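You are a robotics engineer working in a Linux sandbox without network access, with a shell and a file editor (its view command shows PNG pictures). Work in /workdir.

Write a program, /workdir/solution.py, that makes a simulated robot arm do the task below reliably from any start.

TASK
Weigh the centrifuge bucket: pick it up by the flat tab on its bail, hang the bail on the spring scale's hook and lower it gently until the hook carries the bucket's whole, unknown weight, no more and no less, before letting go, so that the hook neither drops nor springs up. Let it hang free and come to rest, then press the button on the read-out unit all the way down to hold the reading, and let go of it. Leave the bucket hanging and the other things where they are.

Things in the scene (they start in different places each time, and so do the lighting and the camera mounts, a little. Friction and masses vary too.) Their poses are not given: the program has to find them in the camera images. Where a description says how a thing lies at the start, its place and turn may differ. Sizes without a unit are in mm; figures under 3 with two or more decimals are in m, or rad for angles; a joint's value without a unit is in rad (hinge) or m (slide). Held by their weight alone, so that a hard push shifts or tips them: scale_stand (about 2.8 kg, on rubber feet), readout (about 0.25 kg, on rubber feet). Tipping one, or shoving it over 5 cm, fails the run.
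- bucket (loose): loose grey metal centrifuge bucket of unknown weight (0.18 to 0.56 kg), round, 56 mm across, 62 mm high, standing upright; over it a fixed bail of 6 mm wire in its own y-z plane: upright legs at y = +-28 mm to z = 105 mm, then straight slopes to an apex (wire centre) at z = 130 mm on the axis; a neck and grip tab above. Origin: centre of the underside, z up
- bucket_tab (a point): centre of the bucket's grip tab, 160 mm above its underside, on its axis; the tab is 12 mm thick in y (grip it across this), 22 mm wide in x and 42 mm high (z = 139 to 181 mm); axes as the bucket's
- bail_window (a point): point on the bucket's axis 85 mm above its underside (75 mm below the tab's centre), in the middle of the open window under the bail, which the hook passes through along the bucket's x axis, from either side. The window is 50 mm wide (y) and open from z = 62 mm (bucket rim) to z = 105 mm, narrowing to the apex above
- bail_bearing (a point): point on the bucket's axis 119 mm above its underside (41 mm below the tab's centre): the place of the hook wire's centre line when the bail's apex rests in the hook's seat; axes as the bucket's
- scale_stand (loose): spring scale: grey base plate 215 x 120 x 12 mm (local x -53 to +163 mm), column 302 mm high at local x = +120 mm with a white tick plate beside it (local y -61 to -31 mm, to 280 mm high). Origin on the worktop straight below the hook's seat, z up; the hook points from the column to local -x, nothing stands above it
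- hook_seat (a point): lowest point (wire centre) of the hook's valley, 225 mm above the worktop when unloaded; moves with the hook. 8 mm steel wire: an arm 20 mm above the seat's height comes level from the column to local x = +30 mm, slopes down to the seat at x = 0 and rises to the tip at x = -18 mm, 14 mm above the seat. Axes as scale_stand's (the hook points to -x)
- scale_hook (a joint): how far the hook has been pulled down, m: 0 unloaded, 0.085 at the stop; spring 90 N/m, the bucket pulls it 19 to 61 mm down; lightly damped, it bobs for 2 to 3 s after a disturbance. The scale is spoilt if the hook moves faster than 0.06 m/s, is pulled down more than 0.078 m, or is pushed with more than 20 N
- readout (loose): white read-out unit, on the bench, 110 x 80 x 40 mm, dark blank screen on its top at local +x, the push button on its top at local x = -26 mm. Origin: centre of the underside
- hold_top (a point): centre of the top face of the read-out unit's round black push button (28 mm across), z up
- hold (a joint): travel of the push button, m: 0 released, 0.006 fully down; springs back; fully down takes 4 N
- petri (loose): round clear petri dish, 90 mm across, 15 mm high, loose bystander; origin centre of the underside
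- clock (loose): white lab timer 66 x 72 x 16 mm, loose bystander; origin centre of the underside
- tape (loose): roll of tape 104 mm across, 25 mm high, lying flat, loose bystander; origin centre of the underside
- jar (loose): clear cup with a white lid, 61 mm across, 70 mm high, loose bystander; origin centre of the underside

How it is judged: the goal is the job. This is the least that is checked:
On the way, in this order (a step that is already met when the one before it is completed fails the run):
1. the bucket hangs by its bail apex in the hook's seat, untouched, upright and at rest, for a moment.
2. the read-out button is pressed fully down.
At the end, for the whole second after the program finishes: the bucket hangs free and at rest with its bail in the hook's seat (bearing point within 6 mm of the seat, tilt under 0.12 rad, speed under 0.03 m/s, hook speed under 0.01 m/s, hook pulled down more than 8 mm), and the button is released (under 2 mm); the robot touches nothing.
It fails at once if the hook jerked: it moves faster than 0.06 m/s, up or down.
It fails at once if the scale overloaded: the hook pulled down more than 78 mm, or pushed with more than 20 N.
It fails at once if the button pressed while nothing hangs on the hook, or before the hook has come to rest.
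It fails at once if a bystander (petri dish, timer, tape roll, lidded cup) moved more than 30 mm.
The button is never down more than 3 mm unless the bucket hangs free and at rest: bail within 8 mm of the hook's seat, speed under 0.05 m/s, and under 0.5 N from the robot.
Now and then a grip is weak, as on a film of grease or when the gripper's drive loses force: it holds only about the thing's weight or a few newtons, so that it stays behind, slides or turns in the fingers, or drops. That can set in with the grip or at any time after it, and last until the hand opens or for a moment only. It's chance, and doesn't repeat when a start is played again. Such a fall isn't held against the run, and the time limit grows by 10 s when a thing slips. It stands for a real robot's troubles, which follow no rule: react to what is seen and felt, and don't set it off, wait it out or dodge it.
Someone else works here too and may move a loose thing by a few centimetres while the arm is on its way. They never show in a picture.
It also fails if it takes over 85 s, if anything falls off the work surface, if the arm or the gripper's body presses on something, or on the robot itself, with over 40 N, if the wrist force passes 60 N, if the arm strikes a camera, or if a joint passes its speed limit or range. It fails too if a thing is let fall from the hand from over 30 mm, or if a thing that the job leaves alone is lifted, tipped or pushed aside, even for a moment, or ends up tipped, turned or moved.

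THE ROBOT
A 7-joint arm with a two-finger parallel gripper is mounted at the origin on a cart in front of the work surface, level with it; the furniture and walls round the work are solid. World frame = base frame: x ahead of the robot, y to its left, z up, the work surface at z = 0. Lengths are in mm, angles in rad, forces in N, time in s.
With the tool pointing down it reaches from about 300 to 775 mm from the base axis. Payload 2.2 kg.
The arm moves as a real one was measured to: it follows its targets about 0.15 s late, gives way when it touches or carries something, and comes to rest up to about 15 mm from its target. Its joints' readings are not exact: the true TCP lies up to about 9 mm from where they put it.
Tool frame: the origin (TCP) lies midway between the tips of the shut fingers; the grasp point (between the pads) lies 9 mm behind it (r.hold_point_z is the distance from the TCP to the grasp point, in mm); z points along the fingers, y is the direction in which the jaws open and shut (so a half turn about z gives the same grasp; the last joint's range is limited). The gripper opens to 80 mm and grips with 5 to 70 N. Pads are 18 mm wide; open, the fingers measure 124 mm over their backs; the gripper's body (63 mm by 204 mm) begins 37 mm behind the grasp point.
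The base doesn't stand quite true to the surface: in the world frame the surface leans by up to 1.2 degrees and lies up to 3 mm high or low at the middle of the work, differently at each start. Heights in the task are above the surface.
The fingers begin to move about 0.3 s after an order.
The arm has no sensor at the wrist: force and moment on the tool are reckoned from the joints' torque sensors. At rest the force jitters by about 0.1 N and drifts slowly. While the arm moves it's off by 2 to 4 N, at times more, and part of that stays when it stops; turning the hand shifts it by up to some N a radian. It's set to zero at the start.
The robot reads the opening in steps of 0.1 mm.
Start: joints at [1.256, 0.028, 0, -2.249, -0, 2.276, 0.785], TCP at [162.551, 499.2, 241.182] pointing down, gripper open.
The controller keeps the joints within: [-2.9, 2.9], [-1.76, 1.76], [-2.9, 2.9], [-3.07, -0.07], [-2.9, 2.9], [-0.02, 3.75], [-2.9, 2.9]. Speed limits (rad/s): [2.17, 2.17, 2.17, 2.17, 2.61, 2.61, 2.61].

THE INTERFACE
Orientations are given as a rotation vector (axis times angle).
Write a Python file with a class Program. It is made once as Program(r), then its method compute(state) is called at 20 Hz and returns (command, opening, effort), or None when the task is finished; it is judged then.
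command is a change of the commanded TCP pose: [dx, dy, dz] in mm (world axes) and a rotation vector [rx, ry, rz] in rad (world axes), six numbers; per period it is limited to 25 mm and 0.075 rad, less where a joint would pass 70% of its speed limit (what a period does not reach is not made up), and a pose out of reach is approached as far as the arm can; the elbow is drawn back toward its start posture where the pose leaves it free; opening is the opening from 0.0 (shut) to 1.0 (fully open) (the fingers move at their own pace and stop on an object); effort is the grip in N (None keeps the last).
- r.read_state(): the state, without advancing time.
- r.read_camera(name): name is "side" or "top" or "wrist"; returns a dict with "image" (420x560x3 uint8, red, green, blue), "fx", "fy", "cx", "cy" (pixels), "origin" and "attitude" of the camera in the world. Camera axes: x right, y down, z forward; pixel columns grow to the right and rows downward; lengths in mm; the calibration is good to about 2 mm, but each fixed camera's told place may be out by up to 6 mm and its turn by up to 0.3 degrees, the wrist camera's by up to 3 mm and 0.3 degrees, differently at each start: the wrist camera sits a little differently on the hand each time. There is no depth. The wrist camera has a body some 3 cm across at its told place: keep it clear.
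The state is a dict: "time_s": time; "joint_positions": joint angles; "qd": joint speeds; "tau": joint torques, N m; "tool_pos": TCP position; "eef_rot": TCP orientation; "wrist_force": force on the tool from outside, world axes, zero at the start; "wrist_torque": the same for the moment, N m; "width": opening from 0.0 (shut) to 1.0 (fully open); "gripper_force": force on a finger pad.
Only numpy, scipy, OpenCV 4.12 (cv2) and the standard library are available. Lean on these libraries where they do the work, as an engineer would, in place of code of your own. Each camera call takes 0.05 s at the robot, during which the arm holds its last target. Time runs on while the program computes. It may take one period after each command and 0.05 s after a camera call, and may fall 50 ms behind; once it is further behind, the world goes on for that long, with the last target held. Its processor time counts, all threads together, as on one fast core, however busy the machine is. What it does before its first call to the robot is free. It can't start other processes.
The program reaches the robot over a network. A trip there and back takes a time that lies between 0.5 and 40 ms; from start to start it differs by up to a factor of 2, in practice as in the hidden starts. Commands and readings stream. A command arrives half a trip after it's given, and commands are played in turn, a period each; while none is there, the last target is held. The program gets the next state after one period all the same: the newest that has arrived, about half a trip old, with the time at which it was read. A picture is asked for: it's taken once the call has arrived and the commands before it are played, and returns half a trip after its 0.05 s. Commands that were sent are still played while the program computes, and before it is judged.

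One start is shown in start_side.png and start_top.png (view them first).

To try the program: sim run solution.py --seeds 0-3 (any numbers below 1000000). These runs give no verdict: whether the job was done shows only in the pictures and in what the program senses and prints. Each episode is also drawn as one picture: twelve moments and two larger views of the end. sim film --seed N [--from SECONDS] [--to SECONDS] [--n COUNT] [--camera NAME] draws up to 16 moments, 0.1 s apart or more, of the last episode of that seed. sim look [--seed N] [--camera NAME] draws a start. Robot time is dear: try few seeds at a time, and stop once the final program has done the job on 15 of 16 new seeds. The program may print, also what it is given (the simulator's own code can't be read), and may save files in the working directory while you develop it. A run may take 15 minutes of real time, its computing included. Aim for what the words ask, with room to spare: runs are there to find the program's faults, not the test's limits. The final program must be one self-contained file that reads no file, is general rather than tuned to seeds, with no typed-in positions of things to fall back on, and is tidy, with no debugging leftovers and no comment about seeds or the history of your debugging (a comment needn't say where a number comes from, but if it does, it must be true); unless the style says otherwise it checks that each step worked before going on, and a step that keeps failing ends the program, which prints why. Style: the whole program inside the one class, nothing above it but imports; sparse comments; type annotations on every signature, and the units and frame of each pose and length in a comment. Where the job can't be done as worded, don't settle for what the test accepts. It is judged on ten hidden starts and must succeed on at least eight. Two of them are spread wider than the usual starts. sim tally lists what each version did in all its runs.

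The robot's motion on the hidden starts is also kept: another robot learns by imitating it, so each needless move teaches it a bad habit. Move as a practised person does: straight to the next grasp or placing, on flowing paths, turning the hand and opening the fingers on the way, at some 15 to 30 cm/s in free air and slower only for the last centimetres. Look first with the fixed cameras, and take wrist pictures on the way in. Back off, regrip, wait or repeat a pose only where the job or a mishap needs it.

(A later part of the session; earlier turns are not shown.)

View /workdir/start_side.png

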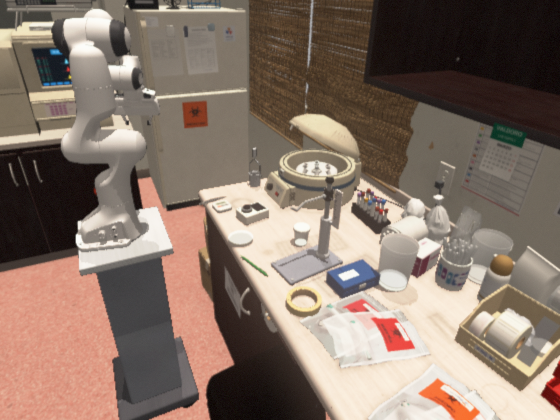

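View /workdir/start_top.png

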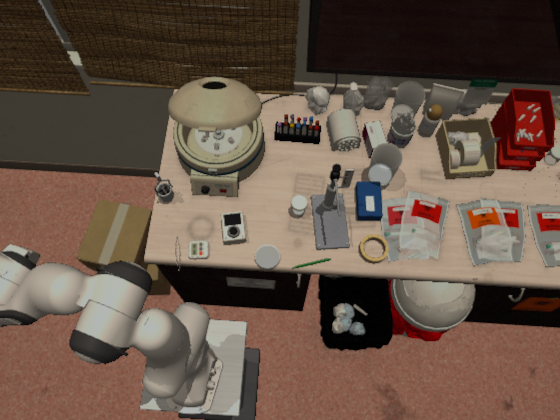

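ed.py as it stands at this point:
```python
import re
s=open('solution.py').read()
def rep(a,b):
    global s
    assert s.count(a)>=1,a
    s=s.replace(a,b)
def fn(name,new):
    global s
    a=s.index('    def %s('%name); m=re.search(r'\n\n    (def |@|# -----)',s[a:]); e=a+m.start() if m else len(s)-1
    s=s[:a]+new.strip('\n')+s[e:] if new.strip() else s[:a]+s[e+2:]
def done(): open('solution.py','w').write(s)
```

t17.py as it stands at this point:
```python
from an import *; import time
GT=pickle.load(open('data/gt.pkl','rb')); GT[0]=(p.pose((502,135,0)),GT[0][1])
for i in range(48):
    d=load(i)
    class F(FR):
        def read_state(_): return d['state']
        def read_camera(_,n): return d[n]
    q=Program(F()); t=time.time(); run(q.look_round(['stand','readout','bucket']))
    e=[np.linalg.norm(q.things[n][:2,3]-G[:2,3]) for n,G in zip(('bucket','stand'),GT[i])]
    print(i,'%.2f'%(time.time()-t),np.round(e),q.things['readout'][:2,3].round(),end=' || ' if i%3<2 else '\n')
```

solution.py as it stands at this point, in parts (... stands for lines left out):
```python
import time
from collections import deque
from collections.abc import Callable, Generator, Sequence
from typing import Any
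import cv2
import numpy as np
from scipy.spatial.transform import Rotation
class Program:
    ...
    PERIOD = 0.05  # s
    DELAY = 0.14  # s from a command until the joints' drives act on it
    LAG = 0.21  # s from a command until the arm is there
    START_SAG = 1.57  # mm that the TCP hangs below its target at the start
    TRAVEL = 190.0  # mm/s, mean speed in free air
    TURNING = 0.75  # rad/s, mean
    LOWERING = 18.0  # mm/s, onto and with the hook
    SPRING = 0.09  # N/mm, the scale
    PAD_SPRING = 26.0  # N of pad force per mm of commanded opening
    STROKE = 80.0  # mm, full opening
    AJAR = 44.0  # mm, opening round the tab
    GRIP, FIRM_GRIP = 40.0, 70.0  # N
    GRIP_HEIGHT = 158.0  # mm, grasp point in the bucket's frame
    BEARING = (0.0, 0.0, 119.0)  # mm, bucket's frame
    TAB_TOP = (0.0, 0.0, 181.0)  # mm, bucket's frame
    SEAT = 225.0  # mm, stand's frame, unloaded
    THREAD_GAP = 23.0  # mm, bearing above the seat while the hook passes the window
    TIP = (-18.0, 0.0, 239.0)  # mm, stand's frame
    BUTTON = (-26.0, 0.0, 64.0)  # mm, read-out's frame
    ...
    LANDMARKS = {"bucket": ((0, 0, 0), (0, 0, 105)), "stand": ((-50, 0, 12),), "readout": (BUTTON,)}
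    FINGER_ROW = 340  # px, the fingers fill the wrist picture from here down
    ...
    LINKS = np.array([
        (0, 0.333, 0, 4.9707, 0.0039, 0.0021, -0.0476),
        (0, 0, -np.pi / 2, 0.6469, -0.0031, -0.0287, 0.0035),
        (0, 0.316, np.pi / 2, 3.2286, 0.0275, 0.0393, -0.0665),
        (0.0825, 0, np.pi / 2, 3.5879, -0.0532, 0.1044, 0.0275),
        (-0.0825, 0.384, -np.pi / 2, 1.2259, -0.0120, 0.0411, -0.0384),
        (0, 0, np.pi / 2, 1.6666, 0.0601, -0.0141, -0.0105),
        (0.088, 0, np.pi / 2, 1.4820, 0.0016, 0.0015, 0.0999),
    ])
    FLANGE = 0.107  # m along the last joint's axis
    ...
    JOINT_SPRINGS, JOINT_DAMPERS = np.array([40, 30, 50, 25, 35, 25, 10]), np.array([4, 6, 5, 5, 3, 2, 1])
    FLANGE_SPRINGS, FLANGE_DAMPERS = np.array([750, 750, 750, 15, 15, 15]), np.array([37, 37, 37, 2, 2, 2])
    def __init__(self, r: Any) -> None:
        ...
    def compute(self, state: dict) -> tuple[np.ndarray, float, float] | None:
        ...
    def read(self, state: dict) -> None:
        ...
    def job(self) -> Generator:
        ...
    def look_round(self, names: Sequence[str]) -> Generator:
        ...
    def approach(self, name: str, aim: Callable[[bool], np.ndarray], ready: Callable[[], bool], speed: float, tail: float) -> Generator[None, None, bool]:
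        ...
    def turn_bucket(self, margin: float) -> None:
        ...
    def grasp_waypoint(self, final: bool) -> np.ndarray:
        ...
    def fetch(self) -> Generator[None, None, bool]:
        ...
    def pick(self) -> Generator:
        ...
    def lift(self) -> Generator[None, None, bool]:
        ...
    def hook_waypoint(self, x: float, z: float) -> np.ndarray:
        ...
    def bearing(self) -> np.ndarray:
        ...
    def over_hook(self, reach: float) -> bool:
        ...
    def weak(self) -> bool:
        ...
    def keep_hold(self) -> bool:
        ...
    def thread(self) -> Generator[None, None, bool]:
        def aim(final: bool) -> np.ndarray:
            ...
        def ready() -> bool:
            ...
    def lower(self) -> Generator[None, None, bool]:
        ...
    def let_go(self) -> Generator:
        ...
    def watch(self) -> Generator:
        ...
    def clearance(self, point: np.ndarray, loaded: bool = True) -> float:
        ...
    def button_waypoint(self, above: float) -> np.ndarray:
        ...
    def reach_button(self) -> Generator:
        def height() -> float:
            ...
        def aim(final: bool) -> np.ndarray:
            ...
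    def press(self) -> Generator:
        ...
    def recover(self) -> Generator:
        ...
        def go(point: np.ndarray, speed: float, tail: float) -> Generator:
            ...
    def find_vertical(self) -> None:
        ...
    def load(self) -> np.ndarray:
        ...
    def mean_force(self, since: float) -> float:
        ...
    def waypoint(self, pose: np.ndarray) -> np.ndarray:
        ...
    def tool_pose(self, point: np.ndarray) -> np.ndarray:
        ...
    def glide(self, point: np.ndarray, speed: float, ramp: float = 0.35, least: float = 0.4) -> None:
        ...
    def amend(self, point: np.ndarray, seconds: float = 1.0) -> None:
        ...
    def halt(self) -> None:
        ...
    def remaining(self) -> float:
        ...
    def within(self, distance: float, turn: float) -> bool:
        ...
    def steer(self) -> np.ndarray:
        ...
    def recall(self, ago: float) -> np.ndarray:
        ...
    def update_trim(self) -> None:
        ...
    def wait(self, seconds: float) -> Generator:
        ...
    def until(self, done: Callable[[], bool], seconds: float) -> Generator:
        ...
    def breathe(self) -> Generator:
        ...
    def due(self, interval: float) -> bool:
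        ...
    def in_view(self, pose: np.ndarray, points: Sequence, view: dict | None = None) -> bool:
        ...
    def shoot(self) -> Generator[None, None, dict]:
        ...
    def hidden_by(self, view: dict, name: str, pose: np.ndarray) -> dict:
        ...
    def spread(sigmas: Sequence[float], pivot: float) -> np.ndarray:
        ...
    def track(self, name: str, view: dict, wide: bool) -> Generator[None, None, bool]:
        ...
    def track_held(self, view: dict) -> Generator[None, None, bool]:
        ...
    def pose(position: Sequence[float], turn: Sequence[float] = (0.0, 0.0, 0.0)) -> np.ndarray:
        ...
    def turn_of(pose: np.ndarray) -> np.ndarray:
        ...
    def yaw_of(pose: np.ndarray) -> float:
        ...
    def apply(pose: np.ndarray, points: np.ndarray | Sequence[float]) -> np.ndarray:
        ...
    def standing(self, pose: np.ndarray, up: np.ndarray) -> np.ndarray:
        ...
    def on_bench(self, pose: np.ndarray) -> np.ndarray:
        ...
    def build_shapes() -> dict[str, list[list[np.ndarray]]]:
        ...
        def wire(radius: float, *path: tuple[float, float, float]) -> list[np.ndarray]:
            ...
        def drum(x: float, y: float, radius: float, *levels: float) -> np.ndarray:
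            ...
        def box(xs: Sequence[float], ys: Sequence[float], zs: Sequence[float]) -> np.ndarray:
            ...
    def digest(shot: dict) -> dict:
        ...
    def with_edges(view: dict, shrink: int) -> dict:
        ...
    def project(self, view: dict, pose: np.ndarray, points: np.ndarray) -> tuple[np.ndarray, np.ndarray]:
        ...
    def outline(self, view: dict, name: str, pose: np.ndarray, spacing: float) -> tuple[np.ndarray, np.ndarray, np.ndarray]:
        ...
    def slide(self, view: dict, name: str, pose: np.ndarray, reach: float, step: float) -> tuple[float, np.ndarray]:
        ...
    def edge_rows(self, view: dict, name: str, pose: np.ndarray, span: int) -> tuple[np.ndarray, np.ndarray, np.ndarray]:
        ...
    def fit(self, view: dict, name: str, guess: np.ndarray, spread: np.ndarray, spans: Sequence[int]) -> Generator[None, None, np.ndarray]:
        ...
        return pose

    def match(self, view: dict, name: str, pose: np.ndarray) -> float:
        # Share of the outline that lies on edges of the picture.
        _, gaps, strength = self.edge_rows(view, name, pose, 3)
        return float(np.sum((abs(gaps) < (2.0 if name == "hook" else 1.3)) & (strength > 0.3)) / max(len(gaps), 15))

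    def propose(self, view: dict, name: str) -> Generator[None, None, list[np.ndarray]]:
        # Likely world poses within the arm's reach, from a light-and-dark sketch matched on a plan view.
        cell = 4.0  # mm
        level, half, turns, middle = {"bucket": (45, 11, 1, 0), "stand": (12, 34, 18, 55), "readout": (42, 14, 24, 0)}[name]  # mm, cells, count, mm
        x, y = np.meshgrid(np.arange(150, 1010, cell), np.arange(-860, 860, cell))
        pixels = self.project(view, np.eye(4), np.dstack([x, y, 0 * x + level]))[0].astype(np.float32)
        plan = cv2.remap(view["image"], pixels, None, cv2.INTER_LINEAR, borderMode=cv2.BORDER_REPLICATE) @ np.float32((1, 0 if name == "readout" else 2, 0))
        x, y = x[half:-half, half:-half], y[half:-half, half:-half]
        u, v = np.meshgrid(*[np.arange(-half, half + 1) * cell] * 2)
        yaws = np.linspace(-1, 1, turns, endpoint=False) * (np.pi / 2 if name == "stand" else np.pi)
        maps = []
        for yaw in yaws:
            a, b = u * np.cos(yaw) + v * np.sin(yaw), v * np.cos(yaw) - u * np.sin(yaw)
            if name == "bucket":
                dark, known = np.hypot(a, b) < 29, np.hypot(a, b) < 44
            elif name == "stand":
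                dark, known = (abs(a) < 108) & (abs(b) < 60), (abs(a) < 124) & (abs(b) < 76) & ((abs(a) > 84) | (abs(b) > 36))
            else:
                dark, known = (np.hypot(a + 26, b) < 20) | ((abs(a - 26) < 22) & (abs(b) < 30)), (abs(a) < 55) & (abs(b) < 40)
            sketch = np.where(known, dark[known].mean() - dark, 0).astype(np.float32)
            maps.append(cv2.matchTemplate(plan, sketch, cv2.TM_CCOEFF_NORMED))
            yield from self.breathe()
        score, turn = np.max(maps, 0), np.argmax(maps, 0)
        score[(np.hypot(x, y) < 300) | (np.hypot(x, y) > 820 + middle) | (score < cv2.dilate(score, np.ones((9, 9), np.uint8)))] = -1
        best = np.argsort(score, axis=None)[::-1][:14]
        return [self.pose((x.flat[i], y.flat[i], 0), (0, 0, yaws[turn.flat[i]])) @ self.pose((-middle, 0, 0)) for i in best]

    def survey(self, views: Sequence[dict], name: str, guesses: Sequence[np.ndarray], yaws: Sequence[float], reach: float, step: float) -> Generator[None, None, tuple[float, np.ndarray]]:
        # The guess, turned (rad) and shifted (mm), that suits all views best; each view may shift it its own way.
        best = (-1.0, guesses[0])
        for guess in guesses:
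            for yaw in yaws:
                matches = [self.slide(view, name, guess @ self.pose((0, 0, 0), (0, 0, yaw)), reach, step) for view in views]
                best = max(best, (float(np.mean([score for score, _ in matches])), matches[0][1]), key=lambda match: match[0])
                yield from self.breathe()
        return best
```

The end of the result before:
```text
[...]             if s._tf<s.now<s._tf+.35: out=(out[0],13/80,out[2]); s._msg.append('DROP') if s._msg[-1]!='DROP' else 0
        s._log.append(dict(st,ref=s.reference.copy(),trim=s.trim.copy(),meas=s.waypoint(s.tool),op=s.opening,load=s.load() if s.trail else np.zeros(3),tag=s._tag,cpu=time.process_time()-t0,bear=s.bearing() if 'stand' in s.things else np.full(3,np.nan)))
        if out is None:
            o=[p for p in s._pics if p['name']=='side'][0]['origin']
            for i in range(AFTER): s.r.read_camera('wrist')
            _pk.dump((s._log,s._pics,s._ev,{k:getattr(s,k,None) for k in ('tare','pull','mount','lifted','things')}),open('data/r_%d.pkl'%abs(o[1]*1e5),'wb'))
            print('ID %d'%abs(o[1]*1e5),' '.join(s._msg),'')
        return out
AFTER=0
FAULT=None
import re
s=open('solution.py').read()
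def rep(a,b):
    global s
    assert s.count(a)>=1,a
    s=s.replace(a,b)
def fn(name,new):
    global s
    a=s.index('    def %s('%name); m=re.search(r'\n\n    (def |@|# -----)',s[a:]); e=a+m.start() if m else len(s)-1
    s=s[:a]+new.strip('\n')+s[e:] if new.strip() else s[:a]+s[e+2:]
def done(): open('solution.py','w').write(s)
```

```bash
cd /workdir && sed -n 635,715p solution.py; cat an.py | head -40; cat summ.py; sim tally | tail -20
```

```bash
cd /workdir && python3 -c "
from an import *
save(grid([load(i)[c]['image'] for c in ('top','side') for i in (8,45,46)],3))"
```

View /workdir/pics/z.png

```text
            return np.array([(x, y, z) for x in xs for y in ys for z in zs], float)

        tab = (box((-8, 8), (-3, 3), (142, 178))[:, None] + 3 * ball[::3]).reshape(-1, 3)
        bail = wire(3, (0, -28, 60), (0, -28, 105), (0, 0, 130), (0, 28, 105), (0, 28, 60))
        holes = [drum(x, y, 6.75, 46) for x in (-9.1, 9.1) for y in (-9.1, 9.1)]
        hook = wire(3.9, (-18, 0, 239), (0, 0, 225), (30, 0, 245), (105, 0, 245))
        plate = box((-53, 163), (-59.8, 59.8), (2, 12))
        column = [drum(120, 0, 18, 12, 150), drum(120, 0, 9, 150, 290), drum(120, 0, 15, 290, 302), drum(120, 0, 16, 228, 262)]
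        screen = box((3, 47), (-30, 30), (40,))
        return {
            "bucket": [[tab, *bail], holes, [drum(0, 0, 28, 61)], [drum(0, 0, 26, 4, 56)]],
            "stand": [hook + column, [plate]],
            "hook and plate": [hook, [plate]],
            "hook": [hook],
            "plate": [[plate]],
            "readout": [[drum(-26, 0, 14, 52, 58), screen], [drum(-26, 0, 22, 40, 50)], [box((-55, 55), (-40, 40), (2, 36.5))]],
        }

    # ---------------------------------------------------------------- vision

    @staticmethod
    def digest(shot: dict) -> dict:
        # Log brightness and boosted colour differences, so that shadows count for little.
        logs = cv2.LUT(shot["image"], np.log(np.arange(256, dtype=np.float32) + 25))
        mix = np.array([[0.33, 0.34, 0.33], [1.6, 0, -1.6], [-0.8, 1.6, -0.8]], np.float32)
        return {
            "image": cv2.GaussianBlur(cv2.transform(logs, mix), (0, 0), 0.6),
            "focal": np.array([shot["fx"], shot["fy"]]),  # px
            "centre": np.array([shot["cx"], shot["cy"]]),  # px
            "pose": Program.pose(shot["origin"], shot["attitude"]),  # camera in the world, mm
            "screen": np.full(logs.shape[:2], np.inf, np.float32),  # depth of what hides each pixel, mm
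        }

    @staticmethod
    def with_edges(view: dict, shrink: int) -> dict:
        # A copy at reduced size with a map of edge directions (doubled angles, strength 0 to 1).
        image = cv2.resize(view["image"], None, fx=1 / shrink, fy=1 / shrink, interpolation=cv2.INTER_AREA)
        gx, gy = cv2.Scharr(image, -1, 1, 0, scale=1 / 32), cv2.Scharr(image, -1, 0, 1, scale=1 / 32)
        total = np.ones((1, 3), np.float32)
        xx, yy, xy = (cv2.transform(product, total) for product in (gx * gx, gy * gy, gx * gy))
        edges = np.dstack([xx - yy, 2 * xy]) / (xx + yy + 0.03**2)[..., None]
        return dict(view, image=image, focal=view["focal"] / shrink, centre=(view["centre"] + 0.5) / shrink - 0.5,
                    screen=view["screen"][::shrink, ::shrink], edges=cv2.GaussianBlur(edges, (0, 0), 0.4))

    def project(self, view: dict, pose: np.ndarray, points: np.ndarray) -> tuple[np.ndarray, np.ndarray]:
        # points: mm in the frame `pose`; returns pixels and depths (mm)
        local = self.apply(np.linalg.solve(view["pose"], pose), points)
        depth = np.maximum(local[..., 2], 5.0)
        return local[..., :2] / depth[..., None] * view["focal"] + view["centre"], depth

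    def outline(self, view: dict, name: str, pose: np.ndarray, spacing: float) -> tuple[np.ndarray, np.ndarray, np.ndarray]:
        # Visible contour, every `spacing` px: points (mm, the thing's frame), pixels, outward normals.
        covered = np.zeros(view["screen"].shape, np.uint8)
        limit = np.array(covered.shape[::-1]) - 1
        found = []
        for layer in self.shapes[name]:
            rows = []
            for part in layer:
                pixels = self.project(view, pose, part)[0].astype(np.float32)
                ring = cv2.convexHull(pixels, returnPoints=False)[:, 0]
                cv2.fillConvexPoly(covered, np.rint(pixels[ring] * 8).astype(np.int32), 1, cv2.LINE_8, 3)
                after = np.roll(ring, -1)
                sides = pixels[after] - pixels[ring]
                lengths = np.hypot(*sides.T) + 1e-6
                ends = np.cumsum(lengths)
                at = np.arange(spacing / 2, ends[-1], max(spacing, ends[-1] / 400))
                i = np.searchsorted(ends, at)
                share = ((ends[i] - at) / lengths[i])[:, None]
                rows.append(np.c_[share * part[ring[i]] + (1 - share) * part[after[i]], sides[i, ::-1] * (1, -1) / lengths[i, None]])
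            rows = np.vstack(rows)
            pixels, depth = self.project(view, pose, rows[:, :3])
            u, v = np.clip(np.rint(pixels + 1.6 * rows[:, 3:]), 0, limit).astype(int).T
            seen = (covered[v, u] == 0) & (depth < view["screen"][v, u]) & np.all((pixels > 2) & (pixels < limit - 2), axis=1)
            found.append(np.c_[rows, pixels][seen])
        found = np.vstack(found)
        return found[:, :3], found[:, 5:], found[:, 3:5]

    def slide(self, view: dict, name: str, pose: np.ndarray, reach: float, step: float) -> tuple[float, np.ndarray]:
        # Best match of the outline among level shifts of up to `reach` mm: its score and its pose.
        points, pixels, normals = self.outline(view, name, pose, 2.0)
        if len(points) < 12:
from lib import *; import sys; from solution import Program
class FR:
    hold_point_z=8.8
    def read_state(s): return dict(time_s=0,tool_pos=np.zeros(3),wrist_force=np.zeros(3),wrist_torque=np.zeros(3),tau=np.zeros(7),joint_positions=np.array([1.2,0,0,-2,0,2,.7]),eef_rot=np.array([3.14,0,0]),width=1)
p=Program(FR())
def ld(s): return pickle.load(open(f'data/run{s}.pkl','rb'))
if __name__=='__main__':
    L,P,E,X=ld(sys.argv[1]); A=arr(L); t=A['time_s']
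    for e in E:
        T=e[4]
        if T is None: continue
        pt=p.apply(T,dict(bucket=(0,0,119),held=(0,0,119),stand=(0,0,225),readout=(-26,0,52))[e[2]])
        print('%.2f'%e[0],e[1],e[2],e[3],pt.round(1),(T[:2,2]*1000).round(0),'%.3f'%p.yaw_of(T),e[5])
    ex=np.array([np.interp(t-.21,t,c) for c in A['ref'].T]).T; er=A['meas']-ex
    v=np.linalg.norm(np.gradient(A['tool_pos'],t,axis=0),axis=1)
    plot(t,[('pos',A['tool_pos']),('speed,cpu ms',np.c_[v,np.minimum(A['cpu']*1e3,300)]),('err',np.clip(er[:,:3],-6,6)),('roterr',np.clip(er[:,3:],-.04,.04)),('bear',np.clip(np.nan_to_num(A['bear']),-5,5)),('load',np.clip(A['load'],-6,6)),('gf,w',np.c_[np.minimum(A['gripper_force'],6),np.clip(A['width']*80,10,16)-10])],'z2')
from an import *
for s in sys.argv[1:]:
    L,P,E,X=ld(s); A=arr(L); t=A['time_s']; tag=A['tag']
    if 'let_go' not in tag or 'press' not in tag: print(s,'no hang'); continue
    S=X['things']['stand']
    b0=A['bear'][tag=='let_go'][0]; b1=A['bear'][tag=='let_go'][-1]
    W=[e for e in E if P[e[1]]['tag']=='watch']; Ts=[np.linalg.inv(S)@p.digest(P[e[1]])['pose']@np.linalg.inv(X['mount'])@e[4] for e in W]
    B=np.array([p.apply(T,(0,0,119))-(0,0,225) for T in Ts]); C=np.array([p.apply(T,(0,0,40)) for T in Ts])
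    m=(tag=='lower')&(A['bear'][:,2]<1); v=np.gradient(A['tool_pos'],t,axis=0)
    k=np.nonzero(m)[0][0]
    pr=tag=='press'; i=np.argmin(np.where(pr,A['tool_pos'][:,2],1e9)); top=p.apply(X['things']['readout'],p.BUTTON)
    q={n:min([(max if n=='held' else min)(e[5]) for e in E if e[2]==n]+[1]) for n in ('bucket','held','stand','readout')}
    print(s,'T %.1f pull %.1f'%(t[-1],-b0[2]),'touch',A['bear'][k,:2].round(1),'vz %.0f'%-v[m,2].min(),'rel',b0.round(1),'hang',B[-5:].mean(0).round(1),'zero',(A['load'][tag=='watch'][-4:].mean(0)).round(2),'dz %.1f'%(B[-5:,2].mean()-b0[2]),'ptp',np.ptp(C[:5],axis=0).round(1),len(W),'tilt',(Ts[-1][:2,2]*1e3).round(0),'| btn',(A['tool_pos'][i]-top).round(1),'F %.0f'%A['wrist_force'][pr,2].max() if pr.any() else '','q',list(q.values()))
version 1, probe.py: 2 runs, on seeds 0-1; peak wrist force 0 N, highest fall 0 mm, largest shift of a thing to be left alone 0 mm
version 2, probe.py: 48 runs, on seeds 0-47; peak wrist force 0 N, highest fall 0 mm, largest shift of a thing to be left alone 0 mm
version 3, exp1.py: 1 runs, on seeds 0; peak wrist force 1 N, highest fall 0 mm, largest shift of a thing to be left alone 0 mm
version 4, exp2.py: 1 runs, on seeds 0; peak wrist force 3 N, highest fall 0 mm, largest shift of a thing to be left alone 0 mm
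version 5, dev.py: 1 runs, on seeds 0; peak wrist force 22 N, highest fall 0 mm, largest shift of a thing to be left alone 0 mm
version 6, dev.py: 4 runs, on seeds 0-3; peak wrist force 17 N, highest fall 0 mm, largest shift of a thing to be left alone 0 mm
version 7, dev.py: 6 runs, on seeds 2-7; peak wrist force 16 N, highest fall 0 mm, largest shift of a thing to be left alone 0 mm
version 8, dev.py: 10 runs, on seeds 8-17; peak wrist force 18 N, highest fall 0 mm, largest shift of a thing to be left alone 0 mm
version 9, dev.py: 6 runs, on seeds 18-23; peak wrist force 10 N, highest fall 85 mm, largest shift of a thing to be left alone 156 mm
The program as it stands hasn't run.
```

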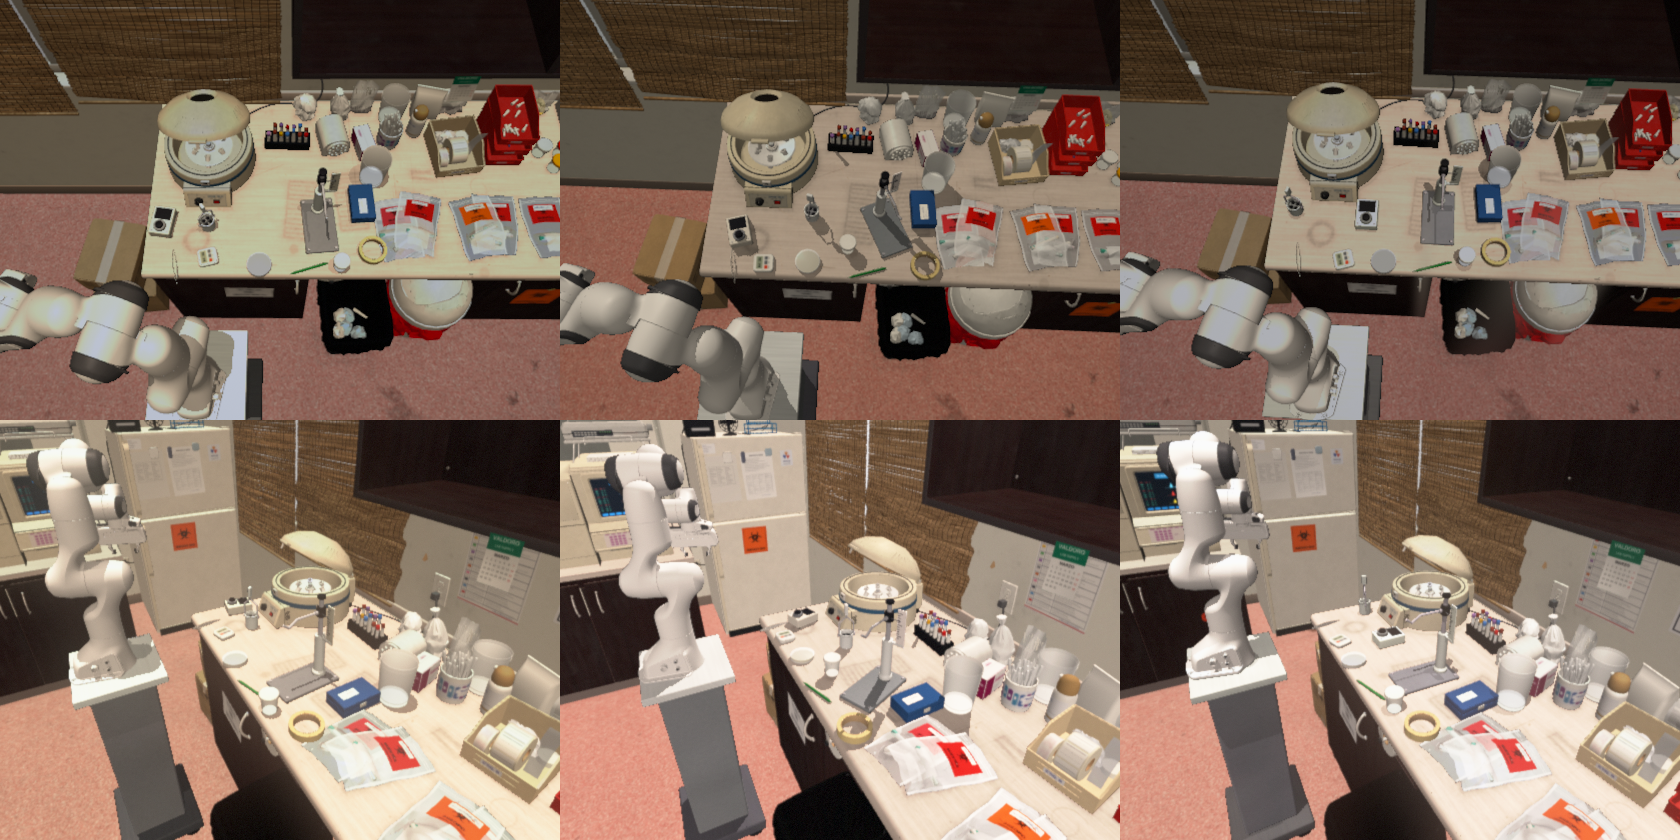

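```bash
cd /workdir && cat > t18.py <<'E'
from an import *; import time
GT=pickle.load(open('data/gt.pkl','rb'))
cell=4.;level,half,turns,middle=12,34,18,55
res={}
for i in range(48):
    d=load(i); G=GT[i][1]; c=p.apply(G,(55,0,0))[:2]
    X,Y=np.meshgrid(np.arange(150,1010,cell),np.arange(-860,860,cell))
    pl={}
    for cam in ('top','side'):
        v=p.digest(d[cam]); px=p.project(v,np.eye(4),np.dstack([X,Y,0*X+level]))[0].astype(np.float32)
        im=cv2.remap(v['image'],px,None,cv2.INTER_LINEAR,borderMode=cv2.BORDER_REPLICATE)
        pl[cam]=p.with_edges(dict(v,image=im),1)
    x,y=X[half:-half,half:-half],Y[half:-half,half:-half]
    u,v=np.meshgrid(*[np.arange(-half,half+1)*cell]*2)
    M={}
    for yaw in np.linspace(-1,1,turns,endpoint=False)*np.pi/2:
        a,b=u*np.cos(yaw)+v*np.sin(yaw),v*np.cos(yaw)-u*np.sin(yaw)
        dark,known=(abs(a)<108)&(abs(b)<60),(abs(a)<124)&(abs(b)<76)&((abs(a)>84)|(abs(b)>36))
        sk=np.where(known,dark[known].mean()-dark,0).astype(np.float32)
        g=pl['top']['image']@np.float32((1,2,0))
        M.setdefault('ncc',[]).append(cv2.matchTemplate(g,sk,cv2.TM_CCOEFF_NORMED))
        M.setdefault('cc',[]).append(cv2.matchTemplate(g,sk,cv2.TM_CCOEFF))
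        e=p.with_edges(dict(pl['top'],image=cv2.GaussianBlur(np.dstack([dark]*3).astype(np.float32),(0,0),1.)*.3),1)['edges']
        et=cv2.matchTemplate(pl['top']['edges'],e,cv2.TM_CCORR); es=cv2.matchTemplate(pl['side']['edges'],e,cv2.TM_CCORR)
        M.setdefault('et',[]).append(et); M.setdefault('ets',[]).append(et+es)
    for k,m in M.items():
        s=np.max(m,0); s[(np.hypot(x,y)<300)|(np.hypot(x,y)>875)|(s<cv2.dilate(s,np.ones((9,9),np.uint8)))]=-1e9
        o=np.argsort(s,axis=None)[::-1][:99]; dd=np.hypot(x.flat[o]-c[0],y.flat[o]-c[1]); r=np.nonzero(dd<15)[0]
        res.setdefault(k,[]).append(int(r[0]) if len(r) else 99)
        if k[0]=='e': res.setdefault(k+'_margin',[]).append(round(float(s.flat[o[dd<15]].max()/s.flat[o[dd>60]].max()),1) if len(r) else 0)
for k in res: print(k,res[k])
E
python3 t18.py
```

```text
ncc [0, 0, 0, 0, 0, 0, 0, 0, 99, 0, 1, 0, 0, 0, 0, 0, 0, 0, 0, 0, 0, 0, 0, 0, 0, 0, 0, 0, 0, 0, 3, 0, 0, 0, 0, 0, 0, 0, 6, 0, 0, 0, 4, 0, 0, 14, 0, 0]
cc [6, 6, 7, 7, 13, 11, 3, 7, 14, 6, 3, 3, 8, 3, 6, 3, 9, 3, 7, 6, 2, 8, 9, 7, 15, 2, 3, 10, 8, 5, 4, 13, 13, 10, 2, 3, 3, 8, 5, 8, 2, 3, 3, 10, 6, 7, 5, 7]
et [0, 3, 1, 1, 3, 1, 0, 1, 4, 1, 0, 0, 0, 0, 0, 1, 1, 1, 1, 1, 0, 0, 1, 0, 1, 0, 1, 1, 1, 0, 0, 0, 1, 0, 0, 0, 1, 0, 1, 1, 0, 1, 1, 0, 1, 0, 0, 1]
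et_margin [1.0, 0.9, 0.9, 0.9, 0.8, 1.0, 1.0, 1.0, 0.8, 1.0, 1.0, 1.2, 1.1, 1.1, 1.1, 0.9, 0.9, 0.9, 0.9, 0.8, 1.2, 1.1, 0.9, 1.1, 0.8, 1.1, 0.9, 0.9, 0.9, 1.0, 1.1, 1.2, 0.9, 1.1, 1.1, 1.0, 0.9, 1.0, 0.9, 0.8, 1.1, 1.0, 0.9, 1.1, 0.9, 1.0, 1.0, 0.8]
ets [0, 99, 0, 0, 0, 0, 0, 0, 0, 0, 0, 0, 0, 0, 0, 0, 0, 0, 0, 0, 0, 2, 0, 0, 4, 0, 0, 0, 0, 0, 0, 0, 0, 0, 0, 0, 0, 0, 0, 0, 0, 0, 0, 0, 0, 0, 0, 1]
ets_margin [1.4, 0, 1.5, 1.5, 1.3, 1.3, 1.5, 1.3, 1.1, 1.5, 1.5, 1.8, 1.3, 1.4, 1.2, 1.0, 1.5, 1.2, 1.2, 1.4, 1.5, 0.7, 1.3, 1.6, 0.9, 1.4, 1.4, 1.3, 1.2, 1.5, 1.1, 1.1, 1.4, 1.0, 1.5, 1.1, 1.5, 1.3, 1.6, 1.4, 1.3, 1.5, 1.3, 1.2, 1.0, 1.3, 1.2, 1.0]
```

```bash
cd /workdir && cat > e1.py <<'E'
from ed import *
fn('propose','''
    def propose(self, view: dict, name: str) -> Generator[None, None, list[np.ndarray]]:
        # Likely world poses within the arm's reach, from a sketch matched on a plan view.
        # The stand's plate is matched by its edges, since shadows are as dark as it is; the rest by light and dark.
        cell = 4.0  # mm
        level, half, turns, middle = {  # the sketch's height (mm), half size (cells), turns to try and centre (mm, own x)
            "bucket": (45, 11, 1, 0),
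            "stand": (12, 34, 18, 55),
            "readout": (42, 14, 24, 0),
        }[name]
        x, y = np.meshgrid(np.arange(150, 1010, cell), np.arange(-860, 860, cell))
        pixels = self.project(view, np.eye(4), np.dstack([x, y, 0 * x + level]))[0].astype(np.float32)
        plan = cv2.remap(view["image"], pixels, None, cv2.INTER_LINEAR, borderMode=cv2.BORDER_REPLICATE)
        plan = self.edge_map(plan) if name == "stand" else plan @ np.float32((1, 2 if name == "bucket" else 0, 0))
        x, y = x[half:-half, half:-half], y[half:-half, half:-half]
        u, v = np.meshgrid(*[np.arange(-half, half + 1) * cell] * 2)
        yaws = np.linspace(-1, 1, turns, endpoint=False) * (np.pi / 2 if name == "stand" else np.pi)
        maps = []
        for yaw in yaws:
            a, b = u * np.cos(yaw) + v * np.sin(yaw), v * np.cos(yaw) - u * np.sin(yaw)
            if name == "stand":
                plate = cv2.GaussianBlur(np.float32(0.3) * np.dstack([(abs(a) < 108) & (abs(b) < 60)] * 3), (0, 0), 1.0)
                maps.append(cv2.matchTemplate(plan, self.edge_map(plate), cv2.TM_CCORR))
            else:
                dark, known = np.hypot(a, b) < 29, np.hypot(a, b) < 44
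                if name == "readout":
                    dark = (np.hypot(a + 26, b) < 20) | ((abs(a - 26) < 22) & (abs(b) < 30))
                    known = (abs(a) < 55) & (abs(b) < 40)
                sketch = np.where(known, dark[known].mean() - dark, 0).astype(np.float32)
                maps.append(cv2.matchTemplate(plan, sketch, cv2.TM_CCOEFF_NORMED))
            yield from self.breathe()
        score, turn, radius = np.max(maps, 0), np.argmax(maps, 0), np.hypot(x, y)
        score[(radius < 300) | (radius > 820 + middle) | (score < cv2.dilate(score, np.ones((9, 9), np.uint8)))] = -1
        best = np.argsort(score, axis=None)[::-1][:14]
        return [self.pose((x.flat[i], y.flat[i], 0), (0, 0, yaws[turn.flat[i]])) @ self.pose((-middle, 0, 0)) for i in best]
''')
a=s.index("    @staticmethod\n    def with_edges"); b=s.index("    def project(")
import ed
ed.s=ed.s[:a]+'''    @staticmethod
    def edge_map(image: np.ndarray) -> np.ndarray:
        # Edge directions as doubled angles, with a strength from 0 to 1.
        gx, gy = cv2.Scharr(image, -1, 1, 0, scale=1 / 32), cv2.Scharr(image, -1, 0, 1, scale=1 / 32)
        total = np.ones((1, 3), np.float32)
        xx, yy, xy = (cv2.transform(product, total) for product in (gx * gx, gy * gy, gx * gy))
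        return cv2.GaussianBlur(np.dstack([xx - yy, 2 * xy]) / (xx + yy + 0.03**2)[..., None], (0, 0), 0.4)

    def with_edges(self, view: dict, shrink: int) -> dict:
        # A copy at reduced size, with its edge map.
        image = cv2.resize(view["image"], None, fx=1 / shrink, fy=1 / shrink, interpolation=cv2.INTER_AREA)
        return dict(view, image=image, focal=view["focal"] / shrink, centre=(view["centre"] + 0.5) / shrink - 0.5,
                    screen=view["screen"][::shrink, ::shrink], edges=self.edge_map(image))

'''+ed.s[b:]
done()
E
python3 e1.py; python3 t17.py
```

```text
0 0.60 [2. 1.] [ 548. -120.] || 1 0.60 [1. 3.] [496. -36.] || 2 0.59 [2. 4.] [510. -80.]
3 0.61 [1. 2.] [ 517. -147.] || 4 0.59 [0. 4.] [ 594. -176.] || 5 0.61 [2. 2.] [554. 136.]
6 0.64 [2. 3.] [538. 156.] || 7 0.56 [2. 5.] [ 547. -148.] || 8 0.58 [1. 3.] [542. 162.]
9 0.61 [2. 2.] [508. 153.] || 10 0.56 [3. 2.] [ 550. -224.] || 11 0.61 [2. 3.] [ 501. -172.]
12 0.58 [2. 3.] [ 474. -108.] || 13 0.97 [0. 3.] [529.  32.] || 14 0.98 [1. 4.] [556. 174.]
15 0.89 [3. 4.] [494.  72.] || 16 0.95 [2. 4.] [ 520. -240.] || 17 0.92 [0. 2.] [494.   8.]
18 0.60 [2. 3.] [557. 152.] || 19 0.60 [1. 1.] [498. 124.] || 20 0.61 [1. 2.] [513.   3.]
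21 0.83 [0. 2.] [ 630. -160.] || 22 0.75 [2. 4.] [466.  24.] || 23 0.57 [2. 1.] [ 574. -176.]
24 0.63 [2. 1.] [454.  -4.] || 25 0.57 [0. 2.] [494. -56.] || 26 0.66 [1. 3.] [521. 173.]
27 0.97 [1. 3.] [606. 152.] || 28 1.01 [2. 2.] [ 474. -100.] || 29 1.00 [1. 2.] [ 509. -148.]
30 0.99 [1. 0.] [490.  48.] || 31 1.04 [2. 5.] [ 542. -145.] || 32 0.97 [2. 1.] [522.  50.]
33 1.06 [2. 2.] [526. -64.] || 34 0.75 [2. 4.] [502.  60.] || 35 0.54 [2. 3.] [498.  24.]
36 0.54 [1. 2.] [ 482. -151.] || 37 0.56 [2. 0.] [ 530. -193.] || 38 0.75 [3. 2.] [499.  61.]
39 0.96 [2. 1.] [ 550. -169.] || 40 0.97 [2. 1.] [505. 136.] || 41 1.00 [1. 4.] [496.  72.]
42 0.99 [2. 1.] [462.   8.] || 43 1.12 [1. 1.] [ 502. -132.] || 44 0.98 [2. 4.] [ 528. -128.]
45 0.92 [3. 2.] [510.  96.] || 46 0.68 [0. 3.] [ 554. -130.] || 47 0.97 [2. 3.] [ 506. -124.]
```

```bash
cd /workdir && cat > t19.py <<'E'
from an import *
GT=pickle.load(open('data/gt.pkl','rb')); GT[0]=(p.pose((502,135,0)),GT[0][1])
rk={}
for i in range(48):
    d=load(i)
    class F(FR):
        def read_state(_): return d['state']
        def read_camera(_,n): return d[n]
    q=Program(F()); run(q.look_round(['stand','readout','bucket']))
    V=[q.with_edges(q.digest(d[c]),1) for c in ('top','side')]
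    for n in q.things:
        G=run(q.propose(V[0],n)); dd=np.array([np.linalg.norm(g[:2,3]-q.things[n][:2,3]) for g in G])
        rk.setdefault(n,[]).append(int(np.nonzero(dd<25)[0][0]))
        rough={"stand":(0,np.pi),"readout":(0,),"bucket":np.arange(4)*np.pi/4}[n]
        a=run(q.survey(V,n,[g for g,x in zip(G,dd) if x<25],rough,18,3))[0]; b=run(q.survey(V,n,[g for g,x in zip(G,dd) if x>60 and (n!='bucket' or np.linalg.norm(g[:2,3]-q.things['readout'][:2,3])>50)],rough,18,3))[0]
        rk.setdefault(n+' m',[]).append('%.2f/%.2f'%(a,b))
for k in rk: print(k,*rk[k])
E
python3 t19.py
cat > t20.py <<'E'
from an import *
rng=np.random.default_rng(0)
for s in (8,9,10,12,13,14,15,17,22):
    L,P,E,X=ld(s); p.mount=X['mount']; out=[]
    for name in ('stand','readout'):
        ev=[e for e in E if e[2]==name and e[3]]
        if not ev: continue
        for e in (ev[0],ev[-1]):
            pic=P[e[1]]; v=p.digest(pic); v['screen'][340:]=0; T=e[4]
            if name=='stand': v=p.hidden_by(v,'bucket',v['pose']@np.linalg.solve(p.mount,pic['held']))
            r=''
            for k in range(8):
                a=k*np.pi/4; p.things[name]=p.pose((45*np.cos(a),45*np.sin(a),0))@T@p.pose((0,0,0),(0,0,rng.uniform(-.25,.25)))
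                ok=run(p.track(name,v,False)); nar=ok
                if not ok: ok=run(p.track(name,v,True))
                pt=(0,0,225) if name=='stand' else p.BUTTON
                err=np.linalg.norm(p.apply(p.things[name],pt)-p.apply(T,pt))
                r+=('.' if err<4 else 'N' if nar else 'X') if ok else '-'
            out.append(name+' '+r)
    print(s,out)
E
python3 t20.py
```

```text
stand 0 3 1 1 3 1 0 1 4 1 0 0 0 0 0 1 1 1 1 1 0 0 1 0 1 0 1 1 1 0 0 0 1 0 0 0 1 0 1 1 0 1 1 0 1 0 0 1
stand m 0.53/0.24 0.53/0.21 0.64/0.31 0.62/0.24 0.58/0.24 0.58/0.26 0.64/0.24 0.57/0.27 0.53/0.24 0.64/0.25 0.62/0.22 0.62/0.25 0.66/0.29 0.62/0.23 0.69/0.21 0.65/0.23 0.62/0.23 0.61/0.22 0.60/0.23 0.58/0.26 0.63/0.23 0.66/0.23 0.60/0.24 0.70/0.27 0.60/0.27 0.60/0.29 0.54/0.23 0.60/0.27 0.62/0.23 0.63/0.21 0.64/0.24 0.62/0.24 0.55/0.24 0.64/0.22 0.68/0.24 0.68/0.23 0.55/0.22 0.60/0.25 0.60/0.25 0.59/0.24 0.62/0.26 0.65/0.18 0.68/0.23 0.68/0.23 0.54/0.25 0.60/0.23 0.64/0.26 0.59/0.26
readout 0 0 0 0 0 0 0 0 0 0 0 0 0 0 0 0 0 0 0 0 0 0 0 0 0 0 0 0 0 0 0 0 0 0 0 0 0 0 0 0 0 0 0 0 0 0 0 0
readout m 0.68/0.23 0.64/0.24 0.68/0.25 0.71/0.24 0.63/0.19 0.73/0.18 0.74/0.18 0.67/0.24 0.61/0.32 0.67/0.26 0.67/0.18 0.70/0.19 0.74/0.33 0.68/0.23 0.62/0.23 0.73/0.22 0.72/0.25 0.67/0.23 0.59/0.22 0.72/0.20 0.62/0.29 0.69/0.22 0.74/0.24 0.57/0.28 0.65/0.23 0.73/0.18 0.66/0.22 0.65/0.24 0.77/0.25 0.75/0.22 0.65/0.17 0.77/0.25 0.70/0.22 0.71/0.23 0.74/0.24 0.72/0.26 0.74/0.22 0.67/0.23 0.69/0.19 0.76/0.23 0.50/0.20 0.62/0.24 0.67/0.27 0.77/0.24 0.68/0.25 0.64/0.21 0.79/0.22 0.62/0.24
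bucket 2 2 7 1 0 1 0 1 0 2 4 1 1 0 1 0 0 3 0 0 2 2 0 2 3 3 3 2 4 0 2 4 0 0 0 2 1 0 0 0 0 2 1 1 2 1 0 0
bucket m 0.34/0.26 0.41/0.21 0.38/0.23 0.42/0.31 0.45/0.33 0.46/0.35 0.45/0.31 0.49/0.35 0.47/0.34 0.41/0.35 0.38/0.28 0.44/0.22 0.49/0.29 0.48/0.32 0.47/0.29 0.51/0.34 0.39/0.30 0.51/0.34 0.38/0.29 0.51/0.33 0.40/0.22 0.38/0.25 0.53/0.33 0.46/0.21 0.42/0.28 0.39/0.21 0.45/0.34 0.50/0.32 0.43/0.22 0.48/0.30 0.41/0.21 0.47/0.31 0.41/0.29 0.41/0.34 0.47/0.34 0.42/0.32 0.48/0.36 0.44/0.34 0.53/0.33 0.54/0.33 0.37/0.25 0.38/0.23 0.41/0.29 0.40/0.35 0.42/0.30 0.41/0.22 0.46/0.34 0.40/0.33
8 ['stand ........', 'stand NX.XX...', 'readout ........', 'readout ........']
9 ['stand N...N...', 'stand N..XNX..', 'readout ........', 'readout ........']
10 ['stand ........', 'stand N.......', 'readout ........', 'readout ........']
12 ['stand ........', 'stand XXXXXXXX', 'readout ........', 'readout ........']
13 ['stand .X.XXX..', 'stand N....X..', 'readout ........', 'readout ........']
14 ['stand ........', 'stand N...X...', 'readout ........', 'readout ........']
15 ['stand ........', 'stand ...XX...', 'readout ........', 'readout ........']
17 ['stand ..N.....', 'stand N..X....', 'readout ........', 'readout ........']
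22 ['stand ...XX...', 'stand ........']
```

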